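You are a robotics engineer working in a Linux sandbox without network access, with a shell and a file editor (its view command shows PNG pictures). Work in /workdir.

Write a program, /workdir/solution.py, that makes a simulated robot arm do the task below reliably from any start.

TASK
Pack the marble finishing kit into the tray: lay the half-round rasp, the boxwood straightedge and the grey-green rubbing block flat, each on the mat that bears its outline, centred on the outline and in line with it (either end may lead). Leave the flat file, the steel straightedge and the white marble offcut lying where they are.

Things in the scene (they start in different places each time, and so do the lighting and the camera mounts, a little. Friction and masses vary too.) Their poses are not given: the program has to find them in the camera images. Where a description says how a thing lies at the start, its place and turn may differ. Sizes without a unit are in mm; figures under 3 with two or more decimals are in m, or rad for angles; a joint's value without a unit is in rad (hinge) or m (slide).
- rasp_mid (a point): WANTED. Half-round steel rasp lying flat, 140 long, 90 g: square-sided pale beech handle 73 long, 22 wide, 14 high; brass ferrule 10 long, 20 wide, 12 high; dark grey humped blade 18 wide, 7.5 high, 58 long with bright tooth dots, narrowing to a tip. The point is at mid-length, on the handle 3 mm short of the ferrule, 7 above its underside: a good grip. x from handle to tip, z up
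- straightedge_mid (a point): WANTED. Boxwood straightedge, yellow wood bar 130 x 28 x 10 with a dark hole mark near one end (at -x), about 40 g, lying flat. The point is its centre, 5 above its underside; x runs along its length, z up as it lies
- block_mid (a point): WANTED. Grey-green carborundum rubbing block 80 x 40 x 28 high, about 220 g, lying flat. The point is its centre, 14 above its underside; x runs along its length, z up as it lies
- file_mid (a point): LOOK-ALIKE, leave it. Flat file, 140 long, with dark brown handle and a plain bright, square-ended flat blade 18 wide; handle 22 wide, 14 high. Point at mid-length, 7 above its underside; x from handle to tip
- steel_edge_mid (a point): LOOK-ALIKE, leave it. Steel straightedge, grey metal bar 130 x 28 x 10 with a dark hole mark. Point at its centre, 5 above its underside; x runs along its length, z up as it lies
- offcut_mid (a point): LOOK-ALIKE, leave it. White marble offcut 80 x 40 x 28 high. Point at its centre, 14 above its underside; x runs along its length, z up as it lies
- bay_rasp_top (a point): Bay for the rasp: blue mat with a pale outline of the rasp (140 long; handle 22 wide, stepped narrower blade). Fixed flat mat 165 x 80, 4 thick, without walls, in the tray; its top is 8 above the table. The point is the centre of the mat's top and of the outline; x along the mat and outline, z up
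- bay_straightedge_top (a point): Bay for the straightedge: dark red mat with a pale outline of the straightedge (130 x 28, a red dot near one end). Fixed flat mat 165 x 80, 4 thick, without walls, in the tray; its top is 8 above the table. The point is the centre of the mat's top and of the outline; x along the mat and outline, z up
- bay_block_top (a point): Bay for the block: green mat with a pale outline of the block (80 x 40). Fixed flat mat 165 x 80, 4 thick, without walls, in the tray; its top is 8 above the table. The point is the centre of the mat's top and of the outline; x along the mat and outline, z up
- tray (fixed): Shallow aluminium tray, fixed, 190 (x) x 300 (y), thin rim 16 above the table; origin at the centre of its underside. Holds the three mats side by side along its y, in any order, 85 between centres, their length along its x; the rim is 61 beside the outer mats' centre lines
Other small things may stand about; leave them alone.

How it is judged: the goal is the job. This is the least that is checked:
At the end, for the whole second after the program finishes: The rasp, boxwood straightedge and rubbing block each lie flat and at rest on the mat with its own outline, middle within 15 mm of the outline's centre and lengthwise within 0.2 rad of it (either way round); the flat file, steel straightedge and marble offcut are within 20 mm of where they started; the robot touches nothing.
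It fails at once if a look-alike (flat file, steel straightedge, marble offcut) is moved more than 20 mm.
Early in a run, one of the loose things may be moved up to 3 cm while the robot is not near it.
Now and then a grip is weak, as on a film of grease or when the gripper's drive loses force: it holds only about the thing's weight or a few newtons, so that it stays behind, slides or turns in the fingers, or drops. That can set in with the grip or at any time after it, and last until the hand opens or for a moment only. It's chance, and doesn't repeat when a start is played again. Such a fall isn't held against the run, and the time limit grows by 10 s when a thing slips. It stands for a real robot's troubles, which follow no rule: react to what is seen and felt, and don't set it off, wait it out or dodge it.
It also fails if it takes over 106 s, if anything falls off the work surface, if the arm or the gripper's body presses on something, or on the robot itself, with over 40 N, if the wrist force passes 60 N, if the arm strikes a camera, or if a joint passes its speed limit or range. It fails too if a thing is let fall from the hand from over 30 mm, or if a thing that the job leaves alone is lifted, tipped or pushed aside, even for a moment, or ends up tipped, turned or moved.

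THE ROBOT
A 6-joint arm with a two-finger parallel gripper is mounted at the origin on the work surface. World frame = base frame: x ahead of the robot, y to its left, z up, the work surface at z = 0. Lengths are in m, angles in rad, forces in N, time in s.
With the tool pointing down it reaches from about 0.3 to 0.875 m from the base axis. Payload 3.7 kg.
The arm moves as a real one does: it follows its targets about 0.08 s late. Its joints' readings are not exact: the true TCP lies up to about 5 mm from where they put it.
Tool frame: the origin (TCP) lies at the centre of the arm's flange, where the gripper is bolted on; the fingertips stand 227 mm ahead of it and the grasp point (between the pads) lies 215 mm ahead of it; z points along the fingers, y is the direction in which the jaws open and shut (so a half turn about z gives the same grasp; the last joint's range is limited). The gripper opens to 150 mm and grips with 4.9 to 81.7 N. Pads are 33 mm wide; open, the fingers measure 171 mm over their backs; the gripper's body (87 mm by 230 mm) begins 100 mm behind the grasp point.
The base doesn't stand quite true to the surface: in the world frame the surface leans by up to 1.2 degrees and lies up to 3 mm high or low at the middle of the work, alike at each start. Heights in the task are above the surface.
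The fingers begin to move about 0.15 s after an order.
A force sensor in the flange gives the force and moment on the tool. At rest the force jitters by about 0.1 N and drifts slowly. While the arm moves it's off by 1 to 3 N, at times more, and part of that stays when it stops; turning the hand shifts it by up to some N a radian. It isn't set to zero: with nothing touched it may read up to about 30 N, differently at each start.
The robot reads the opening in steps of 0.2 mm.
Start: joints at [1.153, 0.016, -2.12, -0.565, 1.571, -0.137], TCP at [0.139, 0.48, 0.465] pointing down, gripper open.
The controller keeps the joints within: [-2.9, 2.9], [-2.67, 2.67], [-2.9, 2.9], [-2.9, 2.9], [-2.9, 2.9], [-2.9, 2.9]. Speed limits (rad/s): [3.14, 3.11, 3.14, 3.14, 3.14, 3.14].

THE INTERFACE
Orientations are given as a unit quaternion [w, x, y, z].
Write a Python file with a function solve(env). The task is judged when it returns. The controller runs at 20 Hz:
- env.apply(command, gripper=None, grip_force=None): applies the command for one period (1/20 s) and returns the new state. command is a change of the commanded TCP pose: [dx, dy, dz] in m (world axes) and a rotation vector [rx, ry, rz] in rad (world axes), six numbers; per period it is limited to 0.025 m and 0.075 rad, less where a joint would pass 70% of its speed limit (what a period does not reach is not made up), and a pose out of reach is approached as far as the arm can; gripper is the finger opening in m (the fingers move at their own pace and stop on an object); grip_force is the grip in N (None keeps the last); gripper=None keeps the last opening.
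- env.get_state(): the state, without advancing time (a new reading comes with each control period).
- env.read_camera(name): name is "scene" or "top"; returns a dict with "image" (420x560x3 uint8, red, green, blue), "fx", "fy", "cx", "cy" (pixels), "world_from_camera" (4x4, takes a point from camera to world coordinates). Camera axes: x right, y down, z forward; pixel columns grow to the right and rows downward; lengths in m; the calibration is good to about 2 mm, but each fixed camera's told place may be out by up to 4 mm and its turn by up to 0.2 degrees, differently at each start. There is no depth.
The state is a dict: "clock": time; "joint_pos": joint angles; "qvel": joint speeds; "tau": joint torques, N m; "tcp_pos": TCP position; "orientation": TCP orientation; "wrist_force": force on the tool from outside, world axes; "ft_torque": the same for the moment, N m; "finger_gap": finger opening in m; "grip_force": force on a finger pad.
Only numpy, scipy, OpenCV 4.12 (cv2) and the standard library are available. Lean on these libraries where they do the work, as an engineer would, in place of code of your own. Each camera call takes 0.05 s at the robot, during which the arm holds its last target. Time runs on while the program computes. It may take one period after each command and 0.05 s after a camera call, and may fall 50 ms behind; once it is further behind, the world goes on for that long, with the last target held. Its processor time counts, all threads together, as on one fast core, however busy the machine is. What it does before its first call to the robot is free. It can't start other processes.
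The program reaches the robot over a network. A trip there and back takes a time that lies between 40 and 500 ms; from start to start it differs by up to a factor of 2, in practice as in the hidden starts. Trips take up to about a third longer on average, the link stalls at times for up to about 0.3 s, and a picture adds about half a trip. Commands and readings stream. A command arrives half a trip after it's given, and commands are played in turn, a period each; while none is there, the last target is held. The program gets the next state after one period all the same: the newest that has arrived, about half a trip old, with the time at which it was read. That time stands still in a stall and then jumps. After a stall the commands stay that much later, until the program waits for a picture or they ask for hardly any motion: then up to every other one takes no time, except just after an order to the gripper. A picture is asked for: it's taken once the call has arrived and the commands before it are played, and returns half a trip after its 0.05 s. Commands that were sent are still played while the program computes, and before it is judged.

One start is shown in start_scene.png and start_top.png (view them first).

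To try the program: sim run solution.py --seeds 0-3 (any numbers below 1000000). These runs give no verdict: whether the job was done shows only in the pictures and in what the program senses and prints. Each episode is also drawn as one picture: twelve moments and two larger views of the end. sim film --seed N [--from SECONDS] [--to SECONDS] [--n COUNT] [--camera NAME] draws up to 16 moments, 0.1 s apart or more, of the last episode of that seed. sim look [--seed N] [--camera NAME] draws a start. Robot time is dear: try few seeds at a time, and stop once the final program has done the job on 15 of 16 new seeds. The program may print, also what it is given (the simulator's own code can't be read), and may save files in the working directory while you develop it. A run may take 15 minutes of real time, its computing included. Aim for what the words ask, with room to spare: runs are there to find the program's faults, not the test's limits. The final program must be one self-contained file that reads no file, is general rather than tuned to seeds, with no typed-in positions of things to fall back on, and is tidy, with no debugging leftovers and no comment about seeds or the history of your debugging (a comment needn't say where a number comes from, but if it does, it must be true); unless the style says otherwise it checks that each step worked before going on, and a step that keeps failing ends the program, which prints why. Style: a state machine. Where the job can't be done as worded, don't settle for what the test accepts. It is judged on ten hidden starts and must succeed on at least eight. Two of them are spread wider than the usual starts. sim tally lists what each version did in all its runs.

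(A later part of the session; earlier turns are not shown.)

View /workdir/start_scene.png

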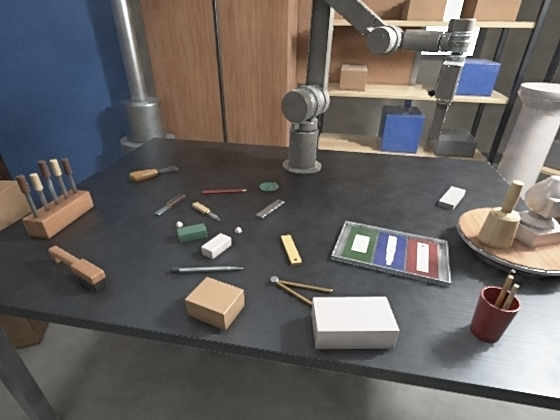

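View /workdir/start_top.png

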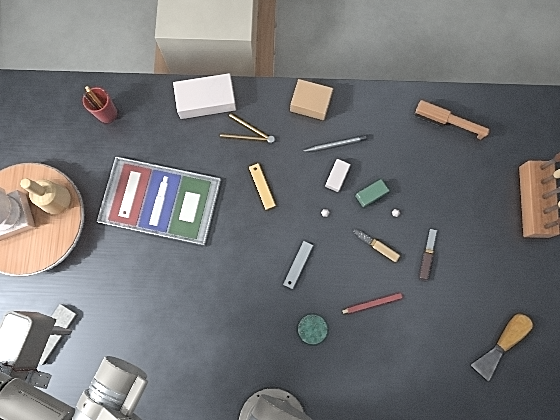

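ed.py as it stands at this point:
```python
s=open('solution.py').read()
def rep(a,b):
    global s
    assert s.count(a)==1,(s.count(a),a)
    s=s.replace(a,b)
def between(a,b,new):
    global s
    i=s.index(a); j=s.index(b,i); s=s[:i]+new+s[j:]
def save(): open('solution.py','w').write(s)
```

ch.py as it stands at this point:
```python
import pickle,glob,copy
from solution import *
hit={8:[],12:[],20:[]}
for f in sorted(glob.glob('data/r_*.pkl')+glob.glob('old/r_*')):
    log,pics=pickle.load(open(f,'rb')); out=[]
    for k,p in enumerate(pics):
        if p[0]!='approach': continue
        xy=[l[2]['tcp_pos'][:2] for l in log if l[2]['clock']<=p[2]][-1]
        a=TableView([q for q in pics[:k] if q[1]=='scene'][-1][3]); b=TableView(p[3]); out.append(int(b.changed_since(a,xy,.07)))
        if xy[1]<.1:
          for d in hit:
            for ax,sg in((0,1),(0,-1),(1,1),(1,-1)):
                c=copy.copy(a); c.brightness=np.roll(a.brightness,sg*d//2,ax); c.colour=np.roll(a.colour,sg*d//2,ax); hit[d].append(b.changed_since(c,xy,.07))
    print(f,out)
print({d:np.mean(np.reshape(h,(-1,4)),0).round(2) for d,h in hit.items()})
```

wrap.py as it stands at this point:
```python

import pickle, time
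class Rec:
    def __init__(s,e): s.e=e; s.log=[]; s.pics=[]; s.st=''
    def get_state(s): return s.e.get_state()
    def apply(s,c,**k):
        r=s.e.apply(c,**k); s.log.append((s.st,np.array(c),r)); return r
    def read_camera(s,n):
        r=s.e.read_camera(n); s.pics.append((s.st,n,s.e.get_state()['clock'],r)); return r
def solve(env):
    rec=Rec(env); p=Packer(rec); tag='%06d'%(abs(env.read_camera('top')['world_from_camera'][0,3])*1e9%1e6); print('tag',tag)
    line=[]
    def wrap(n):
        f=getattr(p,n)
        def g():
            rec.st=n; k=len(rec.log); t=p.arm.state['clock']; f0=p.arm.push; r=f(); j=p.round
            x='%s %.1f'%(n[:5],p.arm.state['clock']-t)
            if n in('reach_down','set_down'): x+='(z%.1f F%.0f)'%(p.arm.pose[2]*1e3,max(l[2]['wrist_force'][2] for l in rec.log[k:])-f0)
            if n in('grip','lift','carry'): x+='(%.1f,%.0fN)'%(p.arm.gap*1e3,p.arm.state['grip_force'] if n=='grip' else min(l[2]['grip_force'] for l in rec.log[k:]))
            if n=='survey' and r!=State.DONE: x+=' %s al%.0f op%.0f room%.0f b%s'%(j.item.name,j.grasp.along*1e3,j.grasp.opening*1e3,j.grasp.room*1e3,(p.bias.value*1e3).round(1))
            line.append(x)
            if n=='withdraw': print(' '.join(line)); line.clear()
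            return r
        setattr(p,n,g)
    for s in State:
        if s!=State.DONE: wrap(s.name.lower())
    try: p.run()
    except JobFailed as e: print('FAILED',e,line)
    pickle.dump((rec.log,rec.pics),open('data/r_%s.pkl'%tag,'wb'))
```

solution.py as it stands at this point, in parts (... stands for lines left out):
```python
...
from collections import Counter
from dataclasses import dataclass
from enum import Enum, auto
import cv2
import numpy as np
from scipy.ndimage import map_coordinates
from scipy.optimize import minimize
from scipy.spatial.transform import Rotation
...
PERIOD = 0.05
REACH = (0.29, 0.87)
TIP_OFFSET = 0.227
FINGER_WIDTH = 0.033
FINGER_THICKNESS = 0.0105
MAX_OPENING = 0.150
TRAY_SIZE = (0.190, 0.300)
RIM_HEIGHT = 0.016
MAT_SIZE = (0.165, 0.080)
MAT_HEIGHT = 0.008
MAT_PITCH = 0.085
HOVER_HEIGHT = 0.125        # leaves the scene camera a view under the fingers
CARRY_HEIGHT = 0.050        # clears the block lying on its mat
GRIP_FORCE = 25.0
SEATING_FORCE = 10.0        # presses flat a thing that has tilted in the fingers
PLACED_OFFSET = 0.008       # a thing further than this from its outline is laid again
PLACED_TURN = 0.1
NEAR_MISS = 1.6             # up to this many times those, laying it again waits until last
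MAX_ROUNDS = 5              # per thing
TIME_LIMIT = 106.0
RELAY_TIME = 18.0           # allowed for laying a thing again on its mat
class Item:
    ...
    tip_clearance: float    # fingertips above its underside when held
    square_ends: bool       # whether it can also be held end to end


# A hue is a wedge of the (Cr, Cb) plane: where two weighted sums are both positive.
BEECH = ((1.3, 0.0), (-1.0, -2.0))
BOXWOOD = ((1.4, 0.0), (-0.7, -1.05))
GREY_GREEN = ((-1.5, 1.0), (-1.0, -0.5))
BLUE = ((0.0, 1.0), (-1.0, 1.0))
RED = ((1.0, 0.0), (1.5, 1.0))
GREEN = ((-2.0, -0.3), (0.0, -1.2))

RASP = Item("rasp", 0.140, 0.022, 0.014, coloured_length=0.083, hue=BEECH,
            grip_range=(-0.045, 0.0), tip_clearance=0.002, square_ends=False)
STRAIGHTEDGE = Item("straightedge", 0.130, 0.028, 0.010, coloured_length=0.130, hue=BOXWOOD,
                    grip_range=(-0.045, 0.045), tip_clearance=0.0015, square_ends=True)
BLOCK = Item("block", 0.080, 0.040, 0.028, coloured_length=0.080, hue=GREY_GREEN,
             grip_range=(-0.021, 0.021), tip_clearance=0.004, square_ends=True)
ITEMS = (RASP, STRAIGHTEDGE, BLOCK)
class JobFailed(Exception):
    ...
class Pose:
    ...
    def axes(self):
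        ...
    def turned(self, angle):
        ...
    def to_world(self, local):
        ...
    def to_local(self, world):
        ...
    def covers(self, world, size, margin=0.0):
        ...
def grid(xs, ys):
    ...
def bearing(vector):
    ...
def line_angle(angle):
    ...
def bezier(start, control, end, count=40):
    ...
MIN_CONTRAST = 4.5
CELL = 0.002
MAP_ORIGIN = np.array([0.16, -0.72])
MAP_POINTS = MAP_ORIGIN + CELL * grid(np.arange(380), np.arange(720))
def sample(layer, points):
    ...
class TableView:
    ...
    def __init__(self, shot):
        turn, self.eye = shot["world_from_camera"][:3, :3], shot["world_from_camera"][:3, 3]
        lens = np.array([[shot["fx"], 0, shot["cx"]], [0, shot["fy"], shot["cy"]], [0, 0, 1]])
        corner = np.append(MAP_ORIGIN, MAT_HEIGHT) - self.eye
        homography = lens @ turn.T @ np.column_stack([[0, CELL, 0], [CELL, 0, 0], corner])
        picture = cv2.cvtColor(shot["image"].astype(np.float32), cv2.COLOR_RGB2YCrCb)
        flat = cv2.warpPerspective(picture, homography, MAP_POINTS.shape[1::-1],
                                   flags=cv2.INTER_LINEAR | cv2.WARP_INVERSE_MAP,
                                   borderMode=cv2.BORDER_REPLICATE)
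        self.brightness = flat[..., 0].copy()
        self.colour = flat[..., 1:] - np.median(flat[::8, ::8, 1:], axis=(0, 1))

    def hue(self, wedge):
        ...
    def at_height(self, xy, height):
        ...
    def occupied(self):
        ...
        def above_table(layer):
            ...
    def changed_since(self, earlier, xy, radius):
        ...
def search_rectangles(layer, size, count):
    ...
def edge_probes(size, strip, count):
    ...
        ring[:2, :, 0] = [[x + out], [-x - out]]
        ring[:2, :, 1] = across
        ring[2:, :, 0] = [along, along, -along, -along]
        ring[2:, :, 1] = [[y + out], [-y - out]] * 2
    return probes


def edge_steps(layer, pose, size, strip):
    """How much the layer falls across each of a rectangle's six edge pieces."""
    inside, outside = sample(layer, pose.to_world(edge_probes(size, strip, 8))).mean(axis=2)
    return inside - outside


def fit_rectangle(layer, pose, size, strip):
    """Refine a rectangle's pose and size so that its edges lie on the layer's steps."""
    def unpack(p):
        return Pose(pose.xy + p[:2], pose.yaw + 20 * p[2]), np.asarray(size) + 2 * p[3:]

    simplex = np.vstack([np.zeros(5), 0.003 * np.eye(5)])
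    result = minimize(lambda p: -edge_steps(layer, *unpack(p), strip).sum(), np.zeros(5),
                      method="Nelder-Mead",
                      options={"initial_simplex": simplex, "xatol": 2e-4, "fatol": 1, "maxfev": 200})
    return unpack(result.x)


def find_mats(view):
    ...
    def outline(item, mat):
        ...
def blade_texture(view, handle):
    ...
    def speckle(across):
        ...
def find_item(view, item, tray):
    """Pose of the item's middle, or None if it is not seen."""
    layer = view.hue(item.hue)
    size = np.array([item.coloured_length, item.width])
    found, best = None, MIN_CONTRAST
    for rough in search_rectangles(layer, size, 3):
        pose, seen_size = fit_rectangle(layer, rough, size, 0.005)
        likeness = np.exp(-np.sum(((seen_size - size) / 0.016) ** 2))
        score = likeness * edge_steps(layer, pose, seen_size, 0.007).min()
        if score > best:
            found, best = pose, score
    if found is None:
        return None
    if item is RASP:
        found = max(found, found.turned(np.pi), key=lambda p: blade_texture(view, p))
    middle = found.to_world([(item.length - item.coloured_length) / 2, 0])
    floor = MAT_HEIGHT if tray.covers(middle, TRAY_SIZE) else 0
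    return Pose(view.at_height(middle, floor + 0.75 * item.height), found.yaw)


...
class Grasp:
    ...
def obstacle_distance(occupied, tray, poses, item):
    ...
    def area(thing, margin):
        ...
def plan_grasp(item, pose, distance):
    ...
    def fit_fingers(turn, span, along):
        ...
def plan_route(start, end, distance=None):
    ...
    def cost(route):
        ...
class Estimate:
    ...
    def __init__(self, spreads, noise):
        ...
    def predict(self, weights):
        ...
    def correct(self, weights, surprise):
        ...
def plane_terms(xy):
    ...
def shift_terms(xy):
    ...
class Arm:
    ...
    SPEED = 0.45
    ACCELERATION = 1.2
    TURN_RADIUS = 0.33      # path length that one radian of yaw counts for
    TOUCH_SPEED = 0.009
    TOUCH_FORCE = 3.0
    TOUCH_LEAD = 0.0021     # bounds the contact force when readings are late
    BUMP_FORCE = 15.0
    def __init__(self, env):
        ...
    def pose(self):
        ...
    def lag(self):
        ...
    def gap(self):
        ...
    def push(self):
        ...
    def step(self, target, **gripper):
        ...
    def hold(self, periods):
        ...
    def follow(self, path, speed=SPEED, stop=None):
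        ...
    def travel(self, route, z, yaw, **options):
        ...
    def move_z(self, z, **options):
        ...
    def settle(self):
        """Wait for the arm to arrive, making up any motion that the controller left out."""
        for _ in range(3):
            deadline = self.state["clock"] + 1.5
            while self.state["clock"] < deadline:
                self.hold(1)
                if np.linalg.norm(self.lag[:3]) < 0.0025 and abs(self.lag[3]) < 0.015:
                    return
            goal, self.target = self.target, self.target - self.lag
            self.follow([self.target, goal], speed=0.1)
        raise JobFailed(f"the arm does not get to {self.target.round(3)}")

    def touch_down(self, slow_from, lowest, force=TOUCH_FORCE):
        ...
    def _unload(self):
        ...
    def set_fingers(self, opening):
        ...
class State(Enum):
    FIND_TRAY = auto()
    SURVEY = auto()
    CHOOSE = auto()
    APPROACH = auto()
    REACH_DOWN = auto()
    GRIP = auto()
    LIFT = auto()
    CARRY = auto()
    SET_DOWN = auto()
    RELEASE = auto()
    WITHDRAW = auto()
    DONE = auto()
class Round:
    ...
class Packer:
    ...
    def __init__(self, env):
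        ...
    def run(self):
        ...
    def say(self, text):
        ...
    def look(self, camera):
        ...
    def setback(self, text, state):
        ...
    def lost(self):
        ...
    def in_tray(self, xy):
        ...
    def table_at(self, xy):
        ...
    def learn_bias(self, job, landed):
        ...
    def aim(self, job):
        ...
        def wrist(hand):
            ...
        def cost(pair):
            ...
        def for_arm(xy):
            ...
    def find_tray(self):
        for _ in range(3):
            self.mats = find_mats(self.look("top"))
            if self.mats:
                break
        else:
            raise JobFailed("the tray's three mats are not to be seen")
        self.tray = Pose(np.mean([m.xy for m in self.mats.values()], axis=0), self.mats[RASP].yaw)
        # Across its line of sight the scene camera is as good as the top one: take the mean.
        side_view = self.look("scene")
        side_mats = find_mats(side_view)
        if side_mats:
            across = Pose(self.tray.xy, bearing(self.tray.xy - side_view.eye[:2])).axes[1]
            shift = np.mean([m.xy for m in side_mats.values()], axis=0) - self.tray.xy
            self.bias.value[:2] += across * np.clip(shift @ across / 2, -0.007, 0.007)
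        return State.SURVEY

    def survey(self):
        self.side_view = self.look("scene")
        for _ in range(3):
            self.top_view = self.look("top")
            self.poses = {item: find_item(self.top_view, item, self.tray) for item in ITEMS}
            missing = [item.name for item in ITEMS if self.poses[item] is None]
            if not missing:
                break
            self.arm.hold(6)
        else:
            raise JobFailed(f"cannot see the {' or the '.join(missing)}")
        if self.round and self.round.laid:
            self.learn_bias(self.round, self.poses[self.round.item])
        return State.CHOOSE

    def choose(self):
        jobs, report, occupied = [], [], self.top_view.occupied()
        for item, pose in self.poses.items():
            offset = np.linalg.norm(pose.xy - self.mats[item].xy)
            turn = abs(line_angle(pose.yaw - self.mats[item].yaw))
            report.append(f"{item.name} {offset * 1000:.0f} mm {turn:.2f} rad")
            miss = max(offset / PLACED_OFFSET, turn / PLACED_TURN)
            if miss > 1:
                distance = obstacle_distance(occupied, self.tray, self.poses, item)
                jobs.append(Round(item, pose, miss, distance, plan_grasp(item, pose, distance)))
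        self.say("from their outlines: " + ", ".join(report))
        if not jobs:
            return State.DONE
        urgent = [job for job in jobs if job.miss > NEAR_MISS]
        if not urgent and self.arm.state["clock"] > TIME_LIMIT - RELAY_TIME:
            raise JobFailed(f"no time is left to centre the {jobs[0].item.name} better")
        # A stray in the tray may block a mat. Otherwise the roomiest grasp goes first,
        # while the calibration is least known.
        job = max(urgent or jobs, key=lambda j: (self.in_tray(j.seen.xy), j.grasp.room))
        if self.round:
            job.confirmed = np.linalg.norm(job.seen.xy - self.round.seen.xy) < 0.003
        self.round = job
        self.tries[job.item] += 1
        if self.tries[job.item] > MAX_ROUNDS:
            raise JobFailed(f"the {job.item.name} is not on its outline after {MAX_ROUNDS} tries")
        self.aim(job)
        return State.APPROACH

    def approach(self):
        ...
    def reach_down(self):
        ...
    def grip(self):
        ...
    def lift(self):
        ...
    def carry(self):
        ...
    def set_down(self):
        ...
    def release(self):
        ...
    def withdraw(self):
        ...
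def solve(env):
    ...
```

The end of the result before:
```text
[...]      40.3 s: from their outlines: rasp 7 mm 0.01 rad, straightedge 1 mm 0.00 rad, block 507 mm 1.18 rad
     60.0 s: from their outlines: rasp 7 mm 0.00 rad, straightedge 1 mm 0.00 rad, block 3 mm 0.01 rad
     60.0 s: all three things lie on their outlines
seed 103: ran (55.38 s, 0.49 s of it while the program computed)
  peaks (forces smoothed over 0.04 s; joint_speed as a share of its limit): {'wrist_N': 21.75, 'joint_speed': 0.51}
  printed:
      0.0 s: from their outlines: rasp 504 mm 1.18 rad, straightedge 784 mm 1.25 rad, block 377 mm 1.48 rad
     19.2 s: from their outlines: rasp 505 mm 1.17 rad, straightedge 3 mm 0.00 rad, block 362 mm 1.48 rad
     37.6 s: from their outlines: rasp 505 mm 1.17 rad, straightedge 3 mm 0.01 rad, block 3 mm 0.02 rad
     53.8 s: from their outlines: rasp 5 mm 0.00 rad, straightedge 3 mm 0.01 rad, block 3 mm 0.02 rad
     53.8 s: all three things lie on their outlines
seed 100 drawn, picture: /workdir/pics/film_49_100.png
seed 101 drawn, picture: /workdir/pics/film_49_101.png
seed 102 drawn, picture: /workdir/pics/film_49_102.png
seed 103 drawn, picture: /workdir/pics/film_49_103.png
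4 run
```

```bash
cd /workdir; sim run solution.py --seeds 104-109 | tee r2.txt | grep -v "printed\|drawn"; sim film --seed 100 --n 2 --camera top
```

```text
seed 104: ran (65.85 s, 0.58 s of it while the program computed)
  peaks (forces smoothed over 0.04 s; joint_speed as a share of its limit): {'wrist_N': 20.02, 'joint_speed': 0.64}
      0.0 s: from their outlines: rasp 595 mm 1.10 rad, straightedge 722 mm 1.42 rad, block 371 mm 0.97 rad
     11.0 s: rasp: it dropped on the way
     13.2 s: from their outlines: rasp 450 mm 0.65 rad, straightedge 741 mm 1.42 rad, block 370 mm 0.98 rad
     30.1 s: from their outlines: rasp 450 mm 0.66 rad, straightedge 2 mm 0.00 rad, block 371 mm 0.97 rad
     49.2 s: from their outlines: rasp 450 mm 0.65 rad, straightedge 2 mm 0.00 rad, block 1 mm 0.01 rad
     64.3 s: from their outlines: rasp 4 mm 0.00 rad, straightedge 2 mm 0.00 rad, block 1 mm 0.00 rad
     64.3 s: all three things lie on their outlines
seed 105: ran (71.33 s, 0.7 s of it while the program computed)
  peaks (forces smoothed over 0.04 s; joint_speed as a share of its limit): {'wrist_N': 25.21, 'joint_speed': 0.35}
      0.0 s: from their outlines: rasp 906 mm 1.36 rad, straightedge 566 mm 0.84 rad, block 538 mm 0.04 rad
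     20.5 s: from their outlines: rasp 13 mm 0.00 rad, straightedge 565 mm 0.84 rad, block 553 mm 0.05 rad
     35.7 s: from their outlines: rasp 4 mm 0.01 rad, straightedge 566 mm 0.83 rad, block 553 mm 0.05 rad
     54.7 s: from their outlines: rasp 4 mm 0.00 rad, straightedge 566 mm 0.83 rad, block 0 mm 0.00 rad
     69.7 s: from their outlines: rasp 4 mm 0.00 rad, straightedge 3 mm 0.00 rad, block 1 mm 0.01 rad
     69.7 s: all three things lie on their outlines
seed 106: ran (20.71 s, 0.25 s of it while the program computed)
  peaks (forces smoothed over 0.04 s; joint_speed as a share of its limit): {'wrist_N': 22.58, 'joint_speed': 0.34}
      0.0 s: from their outlines: rasp 525 mm 0.20 rad, straightedge 761 mm 1.32 rad, block 333 mm 0.64 rad
     19.3 s: giving up: cannot see the rasp
seed 107: ran (64.77 s, 0.65 s of it while the program computed)
  peaks (forces smoothed over 0.04 s; joint_speed as a share of its limit): {'wrist_N': 22.34, 'joint_speed': 0.51}
      0.0 s: from their outlines: rasp 491 mm 0.35 rad, straightedge 576 mm 1.11 rad, block 503 mm 0.29 rad
      3.8 s: rasp: something moved since the survey
      6.7 s: from their outlines: rasp 512 mm 0.36 rad, straightedge 577 mm 1.11 rad, block 503 mm 0.31 rad
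     26.3 s: from their outlines: rasp 6 mm 0.01 rad, straightedge 576 mm 1.11 rad, block 503 mm 0.30 rad
     42.5 s: from their outlines: rasp 6 mm 0.00 rad, straightedge 4 mm 0.00 rad, block 503 mm 0.31 rad
     63.0 s: from their outlines: rasp 6 mm 0.01 rad, straightedge 4 mm 0.00 rad, block 1 mm 0.01 rad
     63.0 s: all three things lie on their outlines
seed 108: ran (53.38 s, 0.39 s of it while the program computed)
  peaks (forces smoothed over 0.04 s; joint_speed as a share of its limit): {'wrist_N': 22.27, 'joint_speed': 0.36}
      0.0 s: from their outlines: rasp 547 mm 1.43 rad, straightedge 312 mm 0.86 rad, block 631 mm 0.02 rad
     18.1 s: from their outlines: rasp 4 mm 0.01 rad, straightedge 325 mm 0.87 rad, block 631 mm 0.02 rad
     31.9 s: from their outlines: rasp 4 mm 0.01 rad, straightedge 2 mm 0.01 rad, block 631 mm 0.02 rad
     51.8 s: from their outlines: rasp 4 mm 0.01 rad, straightedge 2 mm 0.01 rad, block 4 mm 0.01 rad
     51.8 s: all three things lie on their outlines
seed 109: ran (52.08 s, 0.45 s of it while the program computed)
  peaks (forces smoothed over 0.04 s; joint_speed as a share of its limit): {'wrist_N': 25.67, 'joint_speed': 0.58}
      0.0 s: from their outlines: rasp 562 mm 0.45 rad, straightedge 546 mm 1.20 rad, block 495 mm 1.14 rad
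     16.2 s: from their outlines: rasp 562 mm 0.45 rad, straightedge 3 mm 0.01 rad, block 496 mm 1.14 rad
     34.7 s: from their outlines: rasp 562 mm 0.45 rad, straightedge 3 mm 0.01 rad, block 7 mm 0.04 rad
     50.5 s: from their outlines: rasp 2 mm 0.01 rad, straightedge 3 mm 0.01 rad, block 7 mm 0.02 rad
     50.5 s: all three things lie on their outlines
6 run
picture: /workdir/pics/part_0_100.png
```

```bash
cd /workdir; cp pics/film_*_106.png m2.png; mv data/r_* old/; sed -i "s/n=='survey' and/n=='choose' and/" wrap.py; cat solution.py wrap.py > dev.py; sim run dev.py --seeds 106
```

View /workdir/m2.png

```text
seed 106: ran (20.86 s, 0.66 s of it while the program computed)
  peaks (forces smoothed over 0.04 s; joint_speed as a share of its limit): {'wrist_N': 19.36, 'joint_speed': 0.34}
  printed:
    tag 959967
      0.0 s: from their outlines: rasp 525 mm 0.20 rad, straightedge 761 mm 1.31 rad, block 334 mm 0.63 rad
    find_ 0.0 surve 0.0 choos 0.0 rasp al0 op56 room17 b[-0.  -0.2  0. ] appro 3.3 reach 5.5(z-3.0 F19) grip 0.6(21.8,25N) lift 0.6(21.8,25N) carry 2.0(21.8,25N) set_d 3.2(z15.0 F4) relea 0.4 withd 2.2
    FAILED cannot see the rasp []
seed 106 drawn, picture: /workdir/pics/film_56_106.png
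1 run
```

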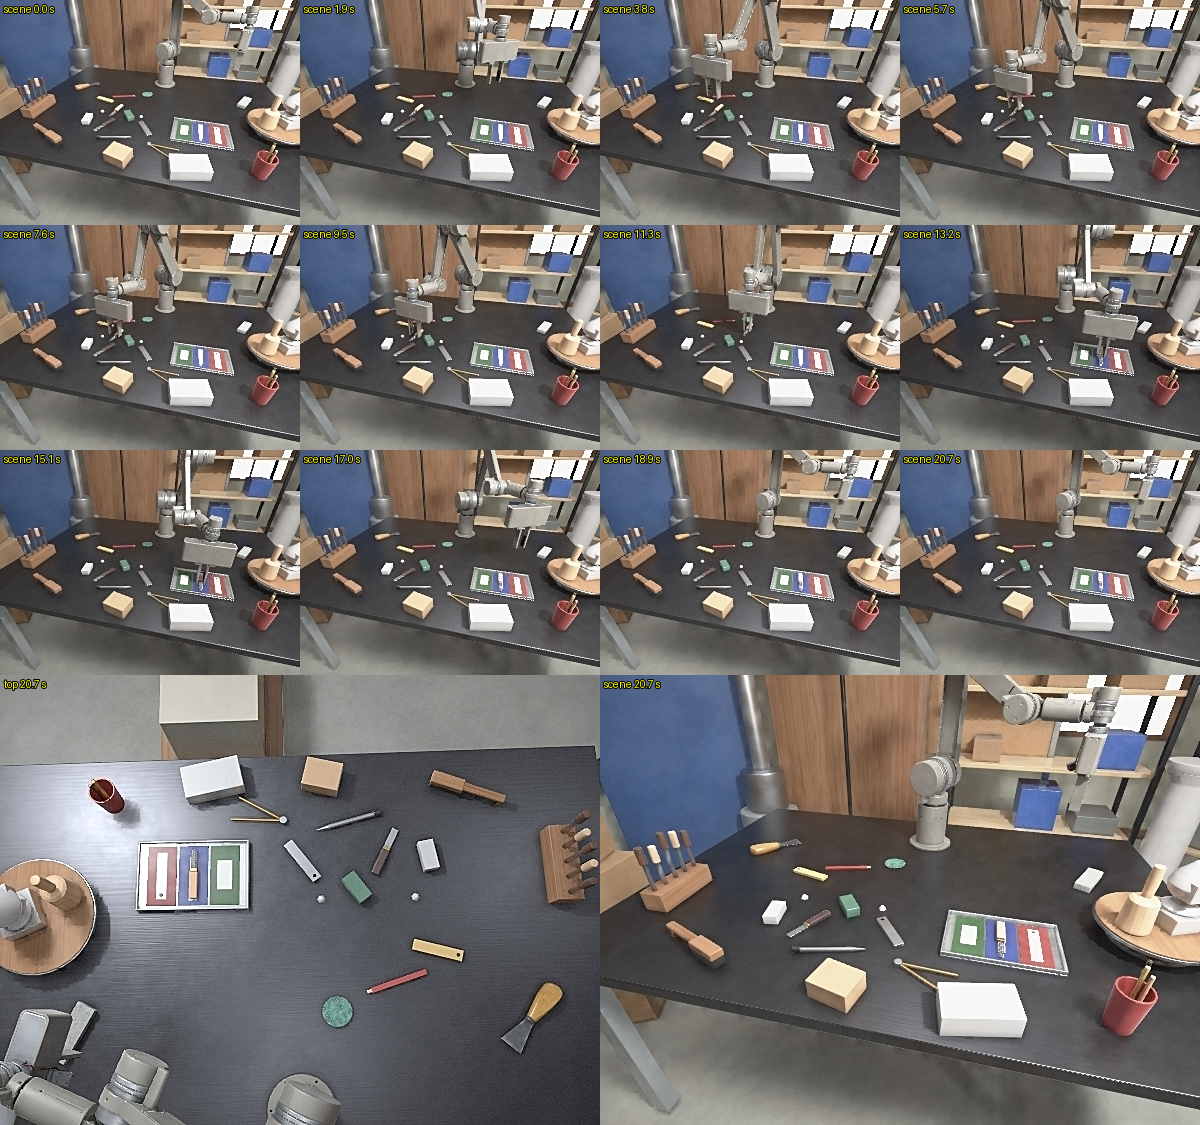

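```bash
cd /workdir; cat > t4.py <<'E'
import pickle
from solution import *
np.set_printoptions(precision=0,suppress=True,linewidth=220)
log,pics=pickle.load(open('data/r_959967.pkl','rb')); tops=[p[3] for p in pics if p[1]=='top']
m=find_mats(TableView(tops[0]))
for v in (TableView(tops[0]),TableView(tops[-1])):
  for i in ITEMS:
    L=v.hue(i.hue); size=np.array([i.coloured_length,i.width])
    for r in search_rectangles(L,size,3):
        p,z=fit_rectangle(L,r,size,.005); print(i.name,p.xy*1e3,(z-size)*1e3,edge_steps(L,p,z,.007))
pts=m[RASP].to_world(grid([-.03],np.arange(-.03,.031,.003)))[0]
for L in(v.brightness,v.colour[...,0],v.colour[...,1],v.hue(BEECH)): print(sample(L,pts))
E
python3 t4.py
```

```text
rasp [ 474. -233.] [-1.  1.] [19. 19. 20. 21. 21. 21.]
rasp [ 397. -326.] [-36.   7.] [21.  0. 20. 21. 21. 21.]
rasp [ 379. -389.] [1. 8.] [ 0. 18. 21. 21. 20. 20.]
straightedge [ 386. -367.] [2. 0.] [18. 16. 19. 19. 18. 18.]
straightedge [ 246. -622.] [-27.  17.] [15. 17. 16. 13. 17. 15.]
straightedge [795.  93.] [ -3. -15.] [ 6. 10. 10. 10.  6. 11.]
block [ 556. -141.] [1. 1.] [14. 15. 14. 15. 14. 14.]
block [ 554. -142.] [1. 1.] [14. 15. 14. 15. 14. 14.]
block [ 237. -100.] [-12.  28.] [14. 14. 14. 13. 14. 13.]
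rasp [590. 273.] [ 3. -6.] [ 5. 23. 23. 23. 25. 25.]
rasp [ 397. -328.] [-32.   7.] [20. -0. 20. 21. 21. 22.]
rasp [ 379. -387.] [6. 8.] [ 0. 18. 21. 21. 20. 20.]
straightedge [ 386. -366.] [ 2. -0.] [19. 16. 19. 19. 18. 19.]
straightedge [ 246. -622.] [-28.  17.] [15. 17. 16. 13. 17. 15.]
straightedge [796.  95.] [  8. -14.] [ 3. 11. 10.  9.  6. 11.]
block [ 561. -165.] [1. 2.] [15. 15. 14. 15. 14. 14.]
block [ 564. -165.] [2. 2.] [14. 14. 13. 14. 12. 11.]
block [ 237. -100.] [-11.  29.] [13. 15. 13. 13. 15. 12.]
[139. 141. 137. 124.  77.  51. 126. 198. 211. 210. 208. 207. 213. 210. 138. 128. 138. 137. 140. 141. 138.]
[-6. -5. -4. -3.  0.  5. 10. 15. 18. 19. 19. 18. 15. 11.  5. -0. -4. -5. -6. -6. -6.]
[ 18.  18.  16.  13.   7.  -1. -10. -17. -22. -24. -25. -22. -18. -10.   0.   9.  15.  18.  19.  20.  19.]
[ 0.  0.  0.  0.  0.  1. 10. 19. 23. 25. 25. 24. 19.  8.  0.  0.  0.  0.  0.  0.  0.]
```

```bash
cd /workdir; cat >> t4.py <<'E'
print()
pts=m[RASP].to_world(grid(np.arange(-.081,.04,.003),[0]))[:,0]
for L in(v.brightness,v.colour[...,0],v.colour[...,1],v.hue(BEECH)): print(sample(L,pts))
E
python3 t4.py | tail -4
```

```text
[123. 119. 128. 135. 176. 145.  75. 195. 221. 211. 210. 209. 207. 208. 209. 207. 207. 208. 208. 208. 208. 208. 208. 209. 209. 207. 207. 208. 210. 214. 189. 178. 249. 230. 174. 151. 175. 189. 176. 174. 177.]
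[-4. -5. -4. -2.  1.  6. 10. 14. 17. 19. 19. 19. 20. 20. 20. 20. 19. 19. 20. 20. 19. 20. 20. 20. 20. 20. 20. 20. 20. 20. 19. 14.  6.  6.  8.  4.  2.  0. -1. -1. -1.]
[ 10.  13.  13.   9.   3.  -5. -12. -17. -21. -23. -24. -24. -24. -24. -24. -24. -25. -25. -24. -24. -25. -25. -25. -25. -25. -25. -25. -25. -25. -26. -28. -28. -20. -16. -18. -10.  -5.  -2.  -1.  -0.  -0.]
[ 0.  0.  0.  0.  0.  4. 13. 19. 23. 25. 25. 25. 26. 26. 26. 26. 25. 25. 26. 26. 25. 26. 26. 26. 26. 26. 26. 26. 26. 25. 24. 18.  7.  8. 10.  6.  2.  0.  0.  0.  0.]
```

```bash
cd /workdir; cat > e8.py <<'E'
from ed import *
between("def edge_steps","def fit_rectangle",'''def edge_levels(layer, pose, size, strip):
    """The layer's level just inside and just outside each of a rectangle's six edge pieces."""
    return sample(layer, pose.to_world(edge_probes(size, strip, 8))).mean(axis=2)


''')
between("    simplex = np.vstack","    return unpack(result.x)",'''    def cost(p):
        inside, outside = edge_levels(layer, *unpack(p), strip)
        return np.sum(outside - inside)

    simplex = np.vstack([np.zeros(5), 0.003 * np.eye(5)])
    result = minimize(cost, simplex[0], method="Nelder-Mead",
                      options={"initial_simplex": simplex, "xatol": 2e-4, "fatol": 1, "maxfev": 200})
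''')
rep("        score = likeness * edge_steps(layer, pose, seen_size, 0.007).min()\n","""        inside, outside = edge_levels(layer, pose, seen_size, 0.007)
        score = likeness * (inside[2:].min() - outside.max())   # the ends may glint or be marked
""")
between('''        for _ in range(3):
            self.top_view''',"        return State.CHOOSE",'''        self.poses = {}
        for _ in range(3):
            self.top_view = self.look("top")
            for item in ITEMS:
                if item not in self.poses and (pose := find_item(self.top_view, item, self.tray)):
                    self.poses[item] = pose
            if len(self.poses) == len(ITEMS):
                break
        if self.round and self.round.laid and self.round.item in self.poses:
            self.learn_bias(self.round, self.poses[self.round.item])
''')
rep('''        if not jobs:
            return State.DONE
''','''        if not jobs:
            missing = [item.name for item in ITEMS if item not in self.poses]
            if missing:
                raise JobFailed(f"cannot see the {' or the '.join(missing)}")
            return State.DONE
''')
save()
E
python3 e8.py; cat > stress.py <<'E'
import pickle,glob
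from solution import *
from multiprocessing import Pool
def alter(shot,gain,sat,cast):
    im=shot['image'].astype('f'); y=im.mean(2,keepdims=True)
    return TableView({**shot,'image':np.clip((y+(im-y)*sat)*gain*np.array(cast),0,255).astype('uint8')})
A=[(.65,1,(1,1,1)),(1.15,1,(1,1,1)),(1,.65,(1,1,1)),(1,1.3,(1,1,1)),(1,1,(1.05,1,.94)),(1,1,(.95,1,1.06)),(1,1,(1,1.04,1)),(1,1,(1,.96,1))]
def job(f):
    d=pickle.load(open(f,'rb')); out=[]; n=0
    tops=[d['top']] if '/p_' in f else [p[3] for p in d[1] if p[1]=='top']
    m=find_mats(TableView(tops[0])); tray=Pose(np.mean([p.xy for p in m.values()],0),m[RASP].yaw)
    ref={i:find_item(TableView(tops[-1]),i,tray) for i in ITEMS}
    if '/r_' in f: out.append((f,[r and round(np.linalg.norm(r.xy-m[i].xy)*1e3) for i,r in ref.items()]))
    for a in A:
        m2=find_mats(alter(tops[0],*a))
        if not m2 or max(np.linalg.norm(m2[i].xy-m[i].xy) for i in ITEMS)>.003: out.append((f,a,'mats',m2 is None))
        v=alter(tops[-1],*a)
        for i in ITEMS:
            p=find_item(v,i,tray)
            if not p or np.linalg.norm(p.xy-ref[i].xy)>.004: out.append((f,a,i.name,p and round(np.linalg.norm(p.xy-ref[i].xy)*1e3)))
    return out
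with Pool(4) as P:
    for o in P.map(job,sorted(glob.glob('data/[pr]_*')+glob.glob('old/r_*'))):
        for x in o: print(*x)
E
python3 stress.py
```

```text
data/p_1799215325703.pkl (1.15, 1, (1, 1, 1)) rasp None
data/p_1799215325703.pkl (1.15, 1, (1, 1, 1)) straightedge None
data/p_1799215325703.pkl (1, 1, (1.05, 1, 0.94)) block None
data/p_1799215325705.pkl (1.15, 1, (1, 1, 1)) straightedge 426
data/p_1799215325705.pkl (1, 1, (1.05, 1, 0.94)) block None
data/p_1799215325708.pkl (1.15, 1, (1, 1, 1)) rasp None
data/p_1799215326379.pkl (1.15, 1, (1, 1, 1)) straightedge None
data/p_1799215970711.pkl (1, 1, (1.05, 1, 0.94)) block None
data/p_1799215970770.pkl (1.15, 1, (1, 1, 1)) straightedge None
data/p_1799215970860.pkl (1.15, 1, (1, 1, 1)) straightedge None
data/p_1799215970892.pkl (1.15, 1, (1, 1, 1)) rasp 4
data/p_1799215970892.pkl (1, 1, (1.05, 1, 0.94)) block None
data/p_1799215973681.pkl (1.15, 1, (1, 1, 1)) rasp None
data/p_1799215973681.pkl (1.15, 1, (1, 1, 1)) straightedge None
data/p_1799215973755.pkl (1.15, 1, (1, 1, 1)) rasp None
data/p_1799215973767.pkl (1.15, 1, (1, 1, 1)) rasp 5
data/p_1799215973767.pkl (1.15, 1, (1, 1, 1)) straightedge 6
data/p_1799215973844.pkl (1, 1, (1.05, 1, 0.94)) block None
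data/p_1799215977555.pkl (1.15, 1, (1, 1, 1)) rasp None
data/p_1799215977555.pkl (1, 1, (0.95, 1, 1.06)) rasp 5
data/p_1799215977785.pkl (1.15, 1, (1, 1, 1)) straightedge None
data/p_1799215977785.pkl (1, 1, (1.05, 1, 0.94)) block None
data/p_1799215981626.pkl (1.15, 1, (1, 1, 1)) rasp None
data/p_1799215981626.pkl (1.15, 1, (1, 1, 1)) straightedge None
data/p_1799215981626.pkl (1, 1, (0.95, 1, 1.06)) rasp None
data/p_1799215981629.pkl (1, 1, (0.95, 1, 1.06)) rasp None
data/p_1799215981640.pkl (1.15, 1, (1, 1, 1)) straightedge 5
data/r_959967.pkl [8, 761, 356]
data/r_959967.pkl (1, 1, (1.05, 1, 0.94)) rasp 5
old/r_077944.pkl [3, 1, 1]
old/r_077944.pkl (1.15, 1, (1, 1, 1)) rasp None
old/r_077944.pkl (1, 1, (1.05, 1, 0.94)) rasp None
old/r_077944.pkl (1, 1, (1.05, 1, 0.94)) block None
old/r_077944.pkl (1, 1, (0.95, 1, 1.06)) rasp None
old/r_109262.pkl [7, 1, 2]
old/r_109262.pkl (1, 1, (1.05, 1, 0.94)) block None
old/r_109262.pkl (1, 1, (1, 0.96, 1)) block None
old/r_131075.pkl [5, 2, 2]
old/r_131075.pkl (1.15, 1, (1, 1, 1)) rasp 4
old/r_131075.pkl (1, 1, (1.05, 1, 0.94)) block None
old/r_140860.pkl [3, 3, 4]
old/r_140860.pkl (1.15, 1, (1, 1, 1)) straightedge None
old/r_156747.pkl [3, 3, 0]
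old/r_156747.pkl (1.15, 1, (1, 1, 1)) straightedge None
old/r_156747.pkl (1, 1, (0.95, 1, 1.06)) straightedge None
old/r_158300.pkl [3, 3, 4]
old/r_203850.pkl [7, 3, 6]
old/r_286880.pkl [2, 2, 6]
old/r_286880.pkl (1, 1, (1.05, 1, 0.94)) block None
old/r_527591.pkl [2, 3, 1]
old/r_527591.pkl (1, 1, (1.05, 1, 0.94)) block None
old/r_733058.pkl [2, 5, 1]
old/r_786596.pkl [5, 1, 2]
old/r_786596.pkl (1, 1, (1.05, 1, 0.94)) block None
old/r_790725.pkl [2, 3, 1]
old/r_790725.pkl (1, 1, (1.05, 1, 0.94)) block None
old/r_820702.pkl [4, 2, 2]
```

```bash
cd /workdir; mkdir -p looks; for s in $(seq 1000 1119); do p=$(sim look --seed $s --camera top | awk '{print $2}'); mv $p looks/$s.png; done; cat > lk.py <<'E'
import pickle,glob
from solution import *
np.set_printoptions(precision=0,suppress=True,linewidth=220)
d=pickle.load(open('data/p_1799215325703.pkl','rb'))['top']
def cands(v,i):
    L=v.hue(i.hue); size=np.array([i.coloured_length,i.width]); c=[]
    for r in search_rectangles(L,size,3):
        p,z=fit_rectangle(L,r,size,.005); a,b=edge_levels(L,p,z,.007)
        c.append(((a[2:].min()-b.max())*np.exp(-np.sum(((z-size)/.016)**2)),p.xy*1e3,(z-size)*1e3,a,b,sample(v.brightness,[p.xy])[0],[sample(v.colour[...,k],[p.xy])[0] for k in(0,1)]))
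    return sorted(c,key=lambda x:-x[0])
v=TableView({**d,'image':np.clip(d['image']*np.array([1.05,1,.94]),0,255).astype('uint8')})
for c in cands(v,BLOCK): print(*c)
R=[];fs=sorted(glob.glob('looks/*'))
for f in fs:
    v=TableView({**d,'image':cv2.imread(f)[...,::-1]})
    if not find_mats(v): print(f,'no mats')
    row=[]
    for i in ITEMS:
        c=cands(v,i); o=[x[0] for x in c if np.linalg.norm(x[1]-c[0][1])>20]
        row.append([c[0][0],max(o+[0]),c[0][5],*c[0][6]])
        if c[0][0]<8: print(f,i.name,*c[0])
    R.append(row)
np.set_printoptions(precision=1)
for k,i in enumerate(ITEMS): print(i.name); print(np.percentile(np.array(R)[:,k],[0,5,50,95,100],axis=0).T)
E
python3 lk.py
```

```text
4.357188201171963 [ 539. -281.] [1. 7.] [11. 10.  8. 11.  7. 11.] [2. 2. 1. 2. 1. 2.] 145.3869 [np.float32(-13.40981), np.float32(-7.582144)]
looks/1022.png block 7.964565942378119 [ 498. -465.] [9. 1.] [12. 14. 13. 12. 13. 14.] [1. 1. 1. 1. 1. 1.] 130.48503 [np.float32(-12.175211), np.float32(-3.8476193)]
looks/1029.png block 7.953487040748653 [ 477. -439.] [9. 2.] [13. 13. 13. 13. 13. 13.] [2. 1. 0. 1. 0. 1.] 115.49809 [np.float32(-12.41645), np.float32(-3.7100167)]
looks/1082.png block 7.001822454661858 [ 541. -442.] [1. 8.] [12. 11. 12. 11. 13. 11.] [1. 0. 1. 1. 2. 1.] 127.36286 [np.float32(-10.872024), np.float32(-4.1153264)]
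looks/1094.png block 7.835370791570142 [ 649. -308.] [0. 7.] [12. 12. 11. 12. 12. 11.] [1. 0. 1. 1. 2. 0.] 119.69165 [np.float32(-11.90194), np.float32(-5.29901)]
rasp
[[  9.8  14.3  17.9  20.9  22.2]
 [  0.    0.    0.    0.    2. ]
 [145.3 173.  195.9 216.1 226.7]
 [ 14.2  15.4  18.3  21.2  22.5]
 [-28.5 -26.7 -24.1 -20.9 -20.3]]
straightedge
[[ 12.3  14.6  16.5  18.7  19.2]
 [  0.1   0.3   1.4   2.5   2.8]
 [181.6 185.7 201.9 215.4 226.4]
 [ 18.9  20.4  21.9  23.6  24.8]
 [-40.7 -39.5 -36.6 -33.3 -30.9]]
block
[[  7.    9.3  12.2  14.3  15.2]
 [  0.    0.    0.2   2.4   3.5]
 [112.1 123.2 134.9 148.2 156. ]
 [-17.4 -16.8 -14.8 -12.4 -10.9]
 [ -7.   -6.2  -4.8  -3.8  -3.3]]
```

```bash
cd /workdir; cat > e9.py <<'E'
from ed import *
rep("GREY_GREEN = ((-1.5, 1.0), (-1.0, -0.5))","GREY_GREEN = ((-2.0, 1.1), (-1.3, -0.6))")
rep("((seen_size - size) / 0.016) ** 2","((seen_size - size) / slack) ** 2")
rep("    found, best = None, MIN_CONTRAST\n","    slack = 0.014 + item.height / 3     # a tall thing shows its sides as well\n    found, best = None, MIN_CONTRAST\n")
rep("        flat = cv2.warpPerspective","""        # Overexposed wood clips in red first and turns yellow: give it back its red.
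        clipped = shot["image"][..., 0] >= 250
        picture[clipped, 1] = np.maximum(picture[clipped, 1], -0.7 * picture[clipped, 2])
        flat = cv2.warpPerspective""")
save()
E
python3 e9.py; python3 stress.py; sed -i 's|/.016|/(.014+i.height/3)|' lk.py; python3 lk.py; python3 ch.py
```

```text
data/p_1799215325703.pkl (1.15, 1, (1, 1, 1)) straightedge None
data/p_1799215326379.pkl (1.15, 1, (1, 1, 1)) straightedge 6
data/p_1799215970892.pkl (1.15, 1, (1, 1, 1)) rasp 4
data/p_1799215973681.pkl (1.15, 1, (1, 1, 1)) rasp 4
data/p_1799215977555.pkl (1.15, 1, (1, 1, 1)) rasp 4
data/p_1799215977555.pkl (1, 1, (0.95, 1, 1.06)) rasp 5
data/p_1799215981626.pkl (1.15, 1, (1, 1, 1)) rasp None
data/p_1799215981626.pkl (1, 1, (0.95, 1, 1.06)) rasp None
data/p_1799215981629.pkl (1, 1, (0.95, 1, 1.06)) rasp None
data/r_959967.pkl [8, 761, 356]
old/r_077944.pkl [4, 1, 1]
old/r_077944.pkl (1.15, 1, (1, 1, 1)) rasp None
old/r_077944.pkl (1, 1, (0.95, 1, 1.06)) rasp 4
old/r_109262.pkl [8, 1, 4]
old/r_109262.pkl (1, 0.65, (1, 1, 1)) block None
old/r_109262.pkl (1, 1, (1.05, 1, 0.94)) block None
old/r_131075.pkl [5, 2, 2]
old/r_131075.pkl (1, 1, (1.05, 1, 0.94)) block None
old/r_140860.pkl [2, 3, 4]
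old/r_156747.pkl [3, 1, 0]
old/r_156747.pkl (1, 1, (0.95, 1, 1.06)) straightedge None
old/r_158300.pkl [3, 3, 5]
old/r_203850.pkl [7, 3, 6]
old/r_286880.pkl [2, 2, 6]
old/r_286880.pkl (1, 1, (1.05, 1, 0.94)) block None
old/r_527591.pkl [2, 4, 1]
old/r_733058.pkl [2, 5, 2]
old/r_786596.pkl [5, 1, 2]
old/r_786596.pkl (1, 1, (1.05, 1, 0.94)) block None
old/r_790725.pkl [2, 3, 1]
old/r_790725.pkl (1, 1, (1.05, 1, 0.94)) block None
old/r_820702.pkl [5, 1, 2]
7.584374372104437 [ 539. -280.] [2. 7.] [15. 16. 12. 16. 11. 16.] [2. 2. 1. 2. 1. 2.] 145.73135 [np.float32(-13.424909), np.float32(-7.583763)]
3.4459778639342553 [ 538. -282.] [-3.  4.] [18. 16. 11. 18. 11. 17.] [7. 3. 1. 4. 1. 3.] 145.14868 [np.float32(-13.29935), np.float32(-7.5060945)]
0.9714617420049811 [ 539. -280.] [-9.  6.] [18. 18. 11. 17. 11. 17.] [ 7. 10.  1.  2.  1.  2.] 146.00784 [np.float32(-13.419727), np.float32(-7.6237154)]
rasp
[[ 11.2  14.6  18.   20.9  22.5]
 [  0.    0.    0.    0.    1.6]
 [145.3 173.  196.2 215.9 227.1]
 [ 14.2  15.4  18.3  21.1  22.5]
 [-28.5 -26.7 -24.1 -20.9 -20.3]]
straightedge
[[ 13.3  14.8  16.8  18.7  19.5]
 [  0.2   0.5   1.7   2.8   3.1]
 [181.6 185.4 201.9 215.8 226.3]
 [ 18.9  20.4  21.9  23.8  27.6]
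 [-40.7 -39.5 -36.6 -33.3 -30.9]]
block
[[ 11.2  13.1  16.2  19.2  20.7]
 [  0.    0.    3.2   5.    6.1]
 [112.  123.2 135.  148.2 155.9]
 [-17.4 -16.8 -14.8 -12.4 -10.9]
 [ -6.9  -6.2  -4.8  -3.8  -3.3]]
data/r_959967.pkl [0]
old/r_077944.pkl [0, 0, 0, 0]
old/r_109262.pkl [0, 0, 0]
old/r_131075.pkl [0, 0, 0, 0, 0]
old/r_140860.pkl [0, 0, 0, 0, 0, 0]
old/r_156747.pkl [0, 0, 0, 0, 0]
old/r_158300.pkl [0, 0, 0]
old/r_203850.pkl [1, 0, 0, 0]
old/r_286880.pkl [0, 0, 0, 0]
old/r_527591.pkl [0, 0, 0]
old/r_733058.pkl [0, 0, 0, 0, 0]
old/r_786596.pkl [0, 0, 0]
old/r_790725.pkl [0, 0, 0, 0, 0, 0, 0]
old/r_820702.pkl [0, 0, 0]
{8: array([0.62, 0.58, 0.93, 1.  ]), 12: array([0.91, 1.  , 1.  , 1.  ]), 20: array([1., 1., 1., 1.])}
```

```bash
cd /workdir; cat > e10.py <<'E'
from ed import *
rep("""    layer = view.hue(item.hue)
    size =""","""    # Opening wipes out thin things and the colour fringes between the mats.
    disc = cv2.getStructuringElement(cv2.MORPH_ELLIPSE, (int(0.5 * item.width / CELL) | 1,) * 2)
    layer = cv2.morphologyEx(view.hue(item.hue), cv2.MORPH_OPEN, disc)
    size =""")
rep("(-2.0, 1.1)","(-2.0, 1.3)")
save()
E
python3 e10.py; python3 stress.py; sed -i 's|L=v.hue(i.hue);|L=cv2.morphologyEx(v.hue(i.hue),cv2.MORPH_OPEN,cv2.getStructuringElement(2,(int(.5*i.width/CELL)\|1,)*2));|' lk.py; cat >> lk.py <<'E'
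for f in sorted(glob.glob('old/r_*')):
    v=TableView([p[3] for p in pickle.load(open(f,'rb'))[1] if p[1]=='top'][-1]); o=[]
    for i in ITEMS:
        c=cands(v,i); o+=[c[0][0],max([0]+[x[0] for x in c if np.linalg.norm(x[1]-c[0][1])>20])]
    print(np.array(o))
E
python3 lk.py
```

```text
data/p_1799215325703.pkl (1.15, 1, (1, 1, 1)) straightedge 5
data/p_1799215325705.pkl (1.15, 1, (1, 1, 1)) straightedge 5
data/p_1799215325705.pkl (1, 1, (0.95, 1, 1.06)) straightedge 5
data/p_1799215973681.pkl (1.15, 1, (1, 1, 1)) rasp 5
data/p_1799215973755.pkl (1.15, 1, (1, 1, 1)) rasp 5
data/p_1799215973767.pkl (1.15, 1, (1, 1, 1)) straightedge 8
data/p_1799215973767.pkl (1, 1, (1, 1.04, 1)) straightedge 8
data/p_1799215977555.pkl (1.15, 1, (1, 1, 1)) rasp 6
data/p_1799215977555.pkl (1.15, 1, (1, 1, 1)) straightedge 7
data/p_1799215977785.pkl (1, 1, (0.95, 1, 1.06)) straightedge None
data/p_1799215981326.pkl (1, 1, (1.05, 1, 0.94)) straightedge 9
data/p_1799215981326.pkl (1, 1, (0.95, 1, 1.06)) rasp None
data/p_1799215981326.pkl (1, 1, (1, 1.04, 1)) straightedge 8
data/p_1799215981626.pkl (1.15, 1, (1, 1, 1)) rasp None
data/p_1799215981629.pkl (0.65, 1, (1, 1, 1)) straightedge None
data/p_1799215981629.pkl (1, 0.65, (1, 1, 1)) straightedge None
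data/p_1799215981629.pkl (1, 1, (0.95, 1, 1.06)) rasp None
data/p_1799215981629.pkl (1, 1, (1, 0.96, 1)) straightedge 9
data/r_959967.pkl [4, 762, 356]
old/r_077944.pkl [4, 1, 1]
old/r_109262.pkl [7, 1, 2]
old/r_109262.pkl (1, 1, (1.05, 1, 0.94)) block None
old/r_131075.pkl [5, 2, 1]
old/r_140860.pkl [3, 2, 4]
old/r_156747.pkl [2, 1, 1]
old/r_158300.pkl [3, 2, 4]
old/r_203850.pkl [8, 3, 6]
old/r_286880.pkl [2, 2, 6]
old/r_286880.pkl (1, 1, (1.05, 1, 0.94)) block None
old/r_527591.pkl [3, 3, 1]
old/r_527591.pkl (1, 1, (1.05, 1, 0.94)) block None
old/r_733058.pkl [2, 5, 1]
old/r_786596.pkl [6, 1, 2]
old/r_786596.pkl (1, 1, (1.05, 1, 0.94)) block None
old/r_790725.pkl [2, 2, 2]
old/r_820702.pkl [5, 1, 2]
5.63445592655804 [ 544. -281.] [-7. -8.] [16. 16. 16. 15. 16. 16.] [6. 7. 8. 4. 8. 4.] 147.96693 [np.float32(-13.205815), np.float32(-7.383086)]
looks/1012.png straightedge 5.797040904732264 [ 417. -217.] [-13.   0.] [17. 19. 19. 19. 19. 19.] [1. 9. 2. 2. 2. 2.] 190.96832 [np.float32(20.376451), np.float32(-33.387352)]
looks/1021.png straightedge 6.126878128309529 [ 386. -249.] [-15.  -1.] [22. 22. 23. 23. 23. 23.] [ 3. 10.  3.  3.  3.  3.] 205.46158 [np.float32(21.923588), np.float32(-37.68032)]
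looks/1036.png straightedge 5.936194576866362 [ 520. -137.] [-14.  -2.] [21. 21. 22. 22. 22. 22.] [ 2. 11.  4.  4.  2.  4.] 200.01033 [np.float32(23.22688), np.float32(-37.720882)]
looks/1052.png straightedge 6.143770194373552 [656.  42.] [-14.  -2.] [21. 22. 23. 23. 23. 23.] [ 3. 10.  5.  5.  5.  5.] 215.0494 [np.float32(23.706728), np.float32(-39.219975)]
rasp
[[ 10.   14.4  17.8  20.7  21.9]
 [  0.    0.    0.    0.    2.5]
 [145.5 173.1 196.  216.  227.1]
 [ 14.2  15.4  18.3  21.   22.5]
 [-28.5 -26.7 -24.1 -20.9 -20.3]]
straightedge
[[  5.8  12.4  15.1  16.8  18.3]
 [  0.1   0.4   1.4   2.7   3.5]
 [181.2 186.8 201.7 215.5 226.5]
 [ 18.9  20.3  22.   23.7  27.5]
 [-40.7 -39.5 -36.5 -33.3 -31. ]]
block
[[ 10.4  12.8  15.9  18.6  19.9]
 [  0.    0.    2.3   4.8   5.7]
 [112.  123.  134.9 148.3 155.9]
 [-17.4 -16.8 -14.8 -12.4 -10.9]
 [ -6.9  -6.2  -4.8  -3.8  -3.3]]
[19.1  0.  19.4  1.6 15.2  0. ]
[18.2  0.  19.5  1.3 10.7  0. ]
[20.6  0.  21.7  1.3 14.2  0. ]
[20.1  0.  19.1  2.7 15.6  0. ]
[18.7  0.  21.   0.5 12.7  0. ]
[23.   0.  20.6  0.4 13.5  0. ]
[20.8  0.  19.5  1.9 14.8  2.5]
[20.7  0.  19.7  3.3 12.   3. ]
[22.2  0.  20.1  2.6 15.3  0. ]
[19.4  0.  17.7  2.1 13.   0. ]
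[19.9  0.  18.1  1.  12.4  0. ]
[19.9  0.  19.6  2.2 14.9  0. ]
[22.2  0.  19.2  0.7 16.1  0. ]
```

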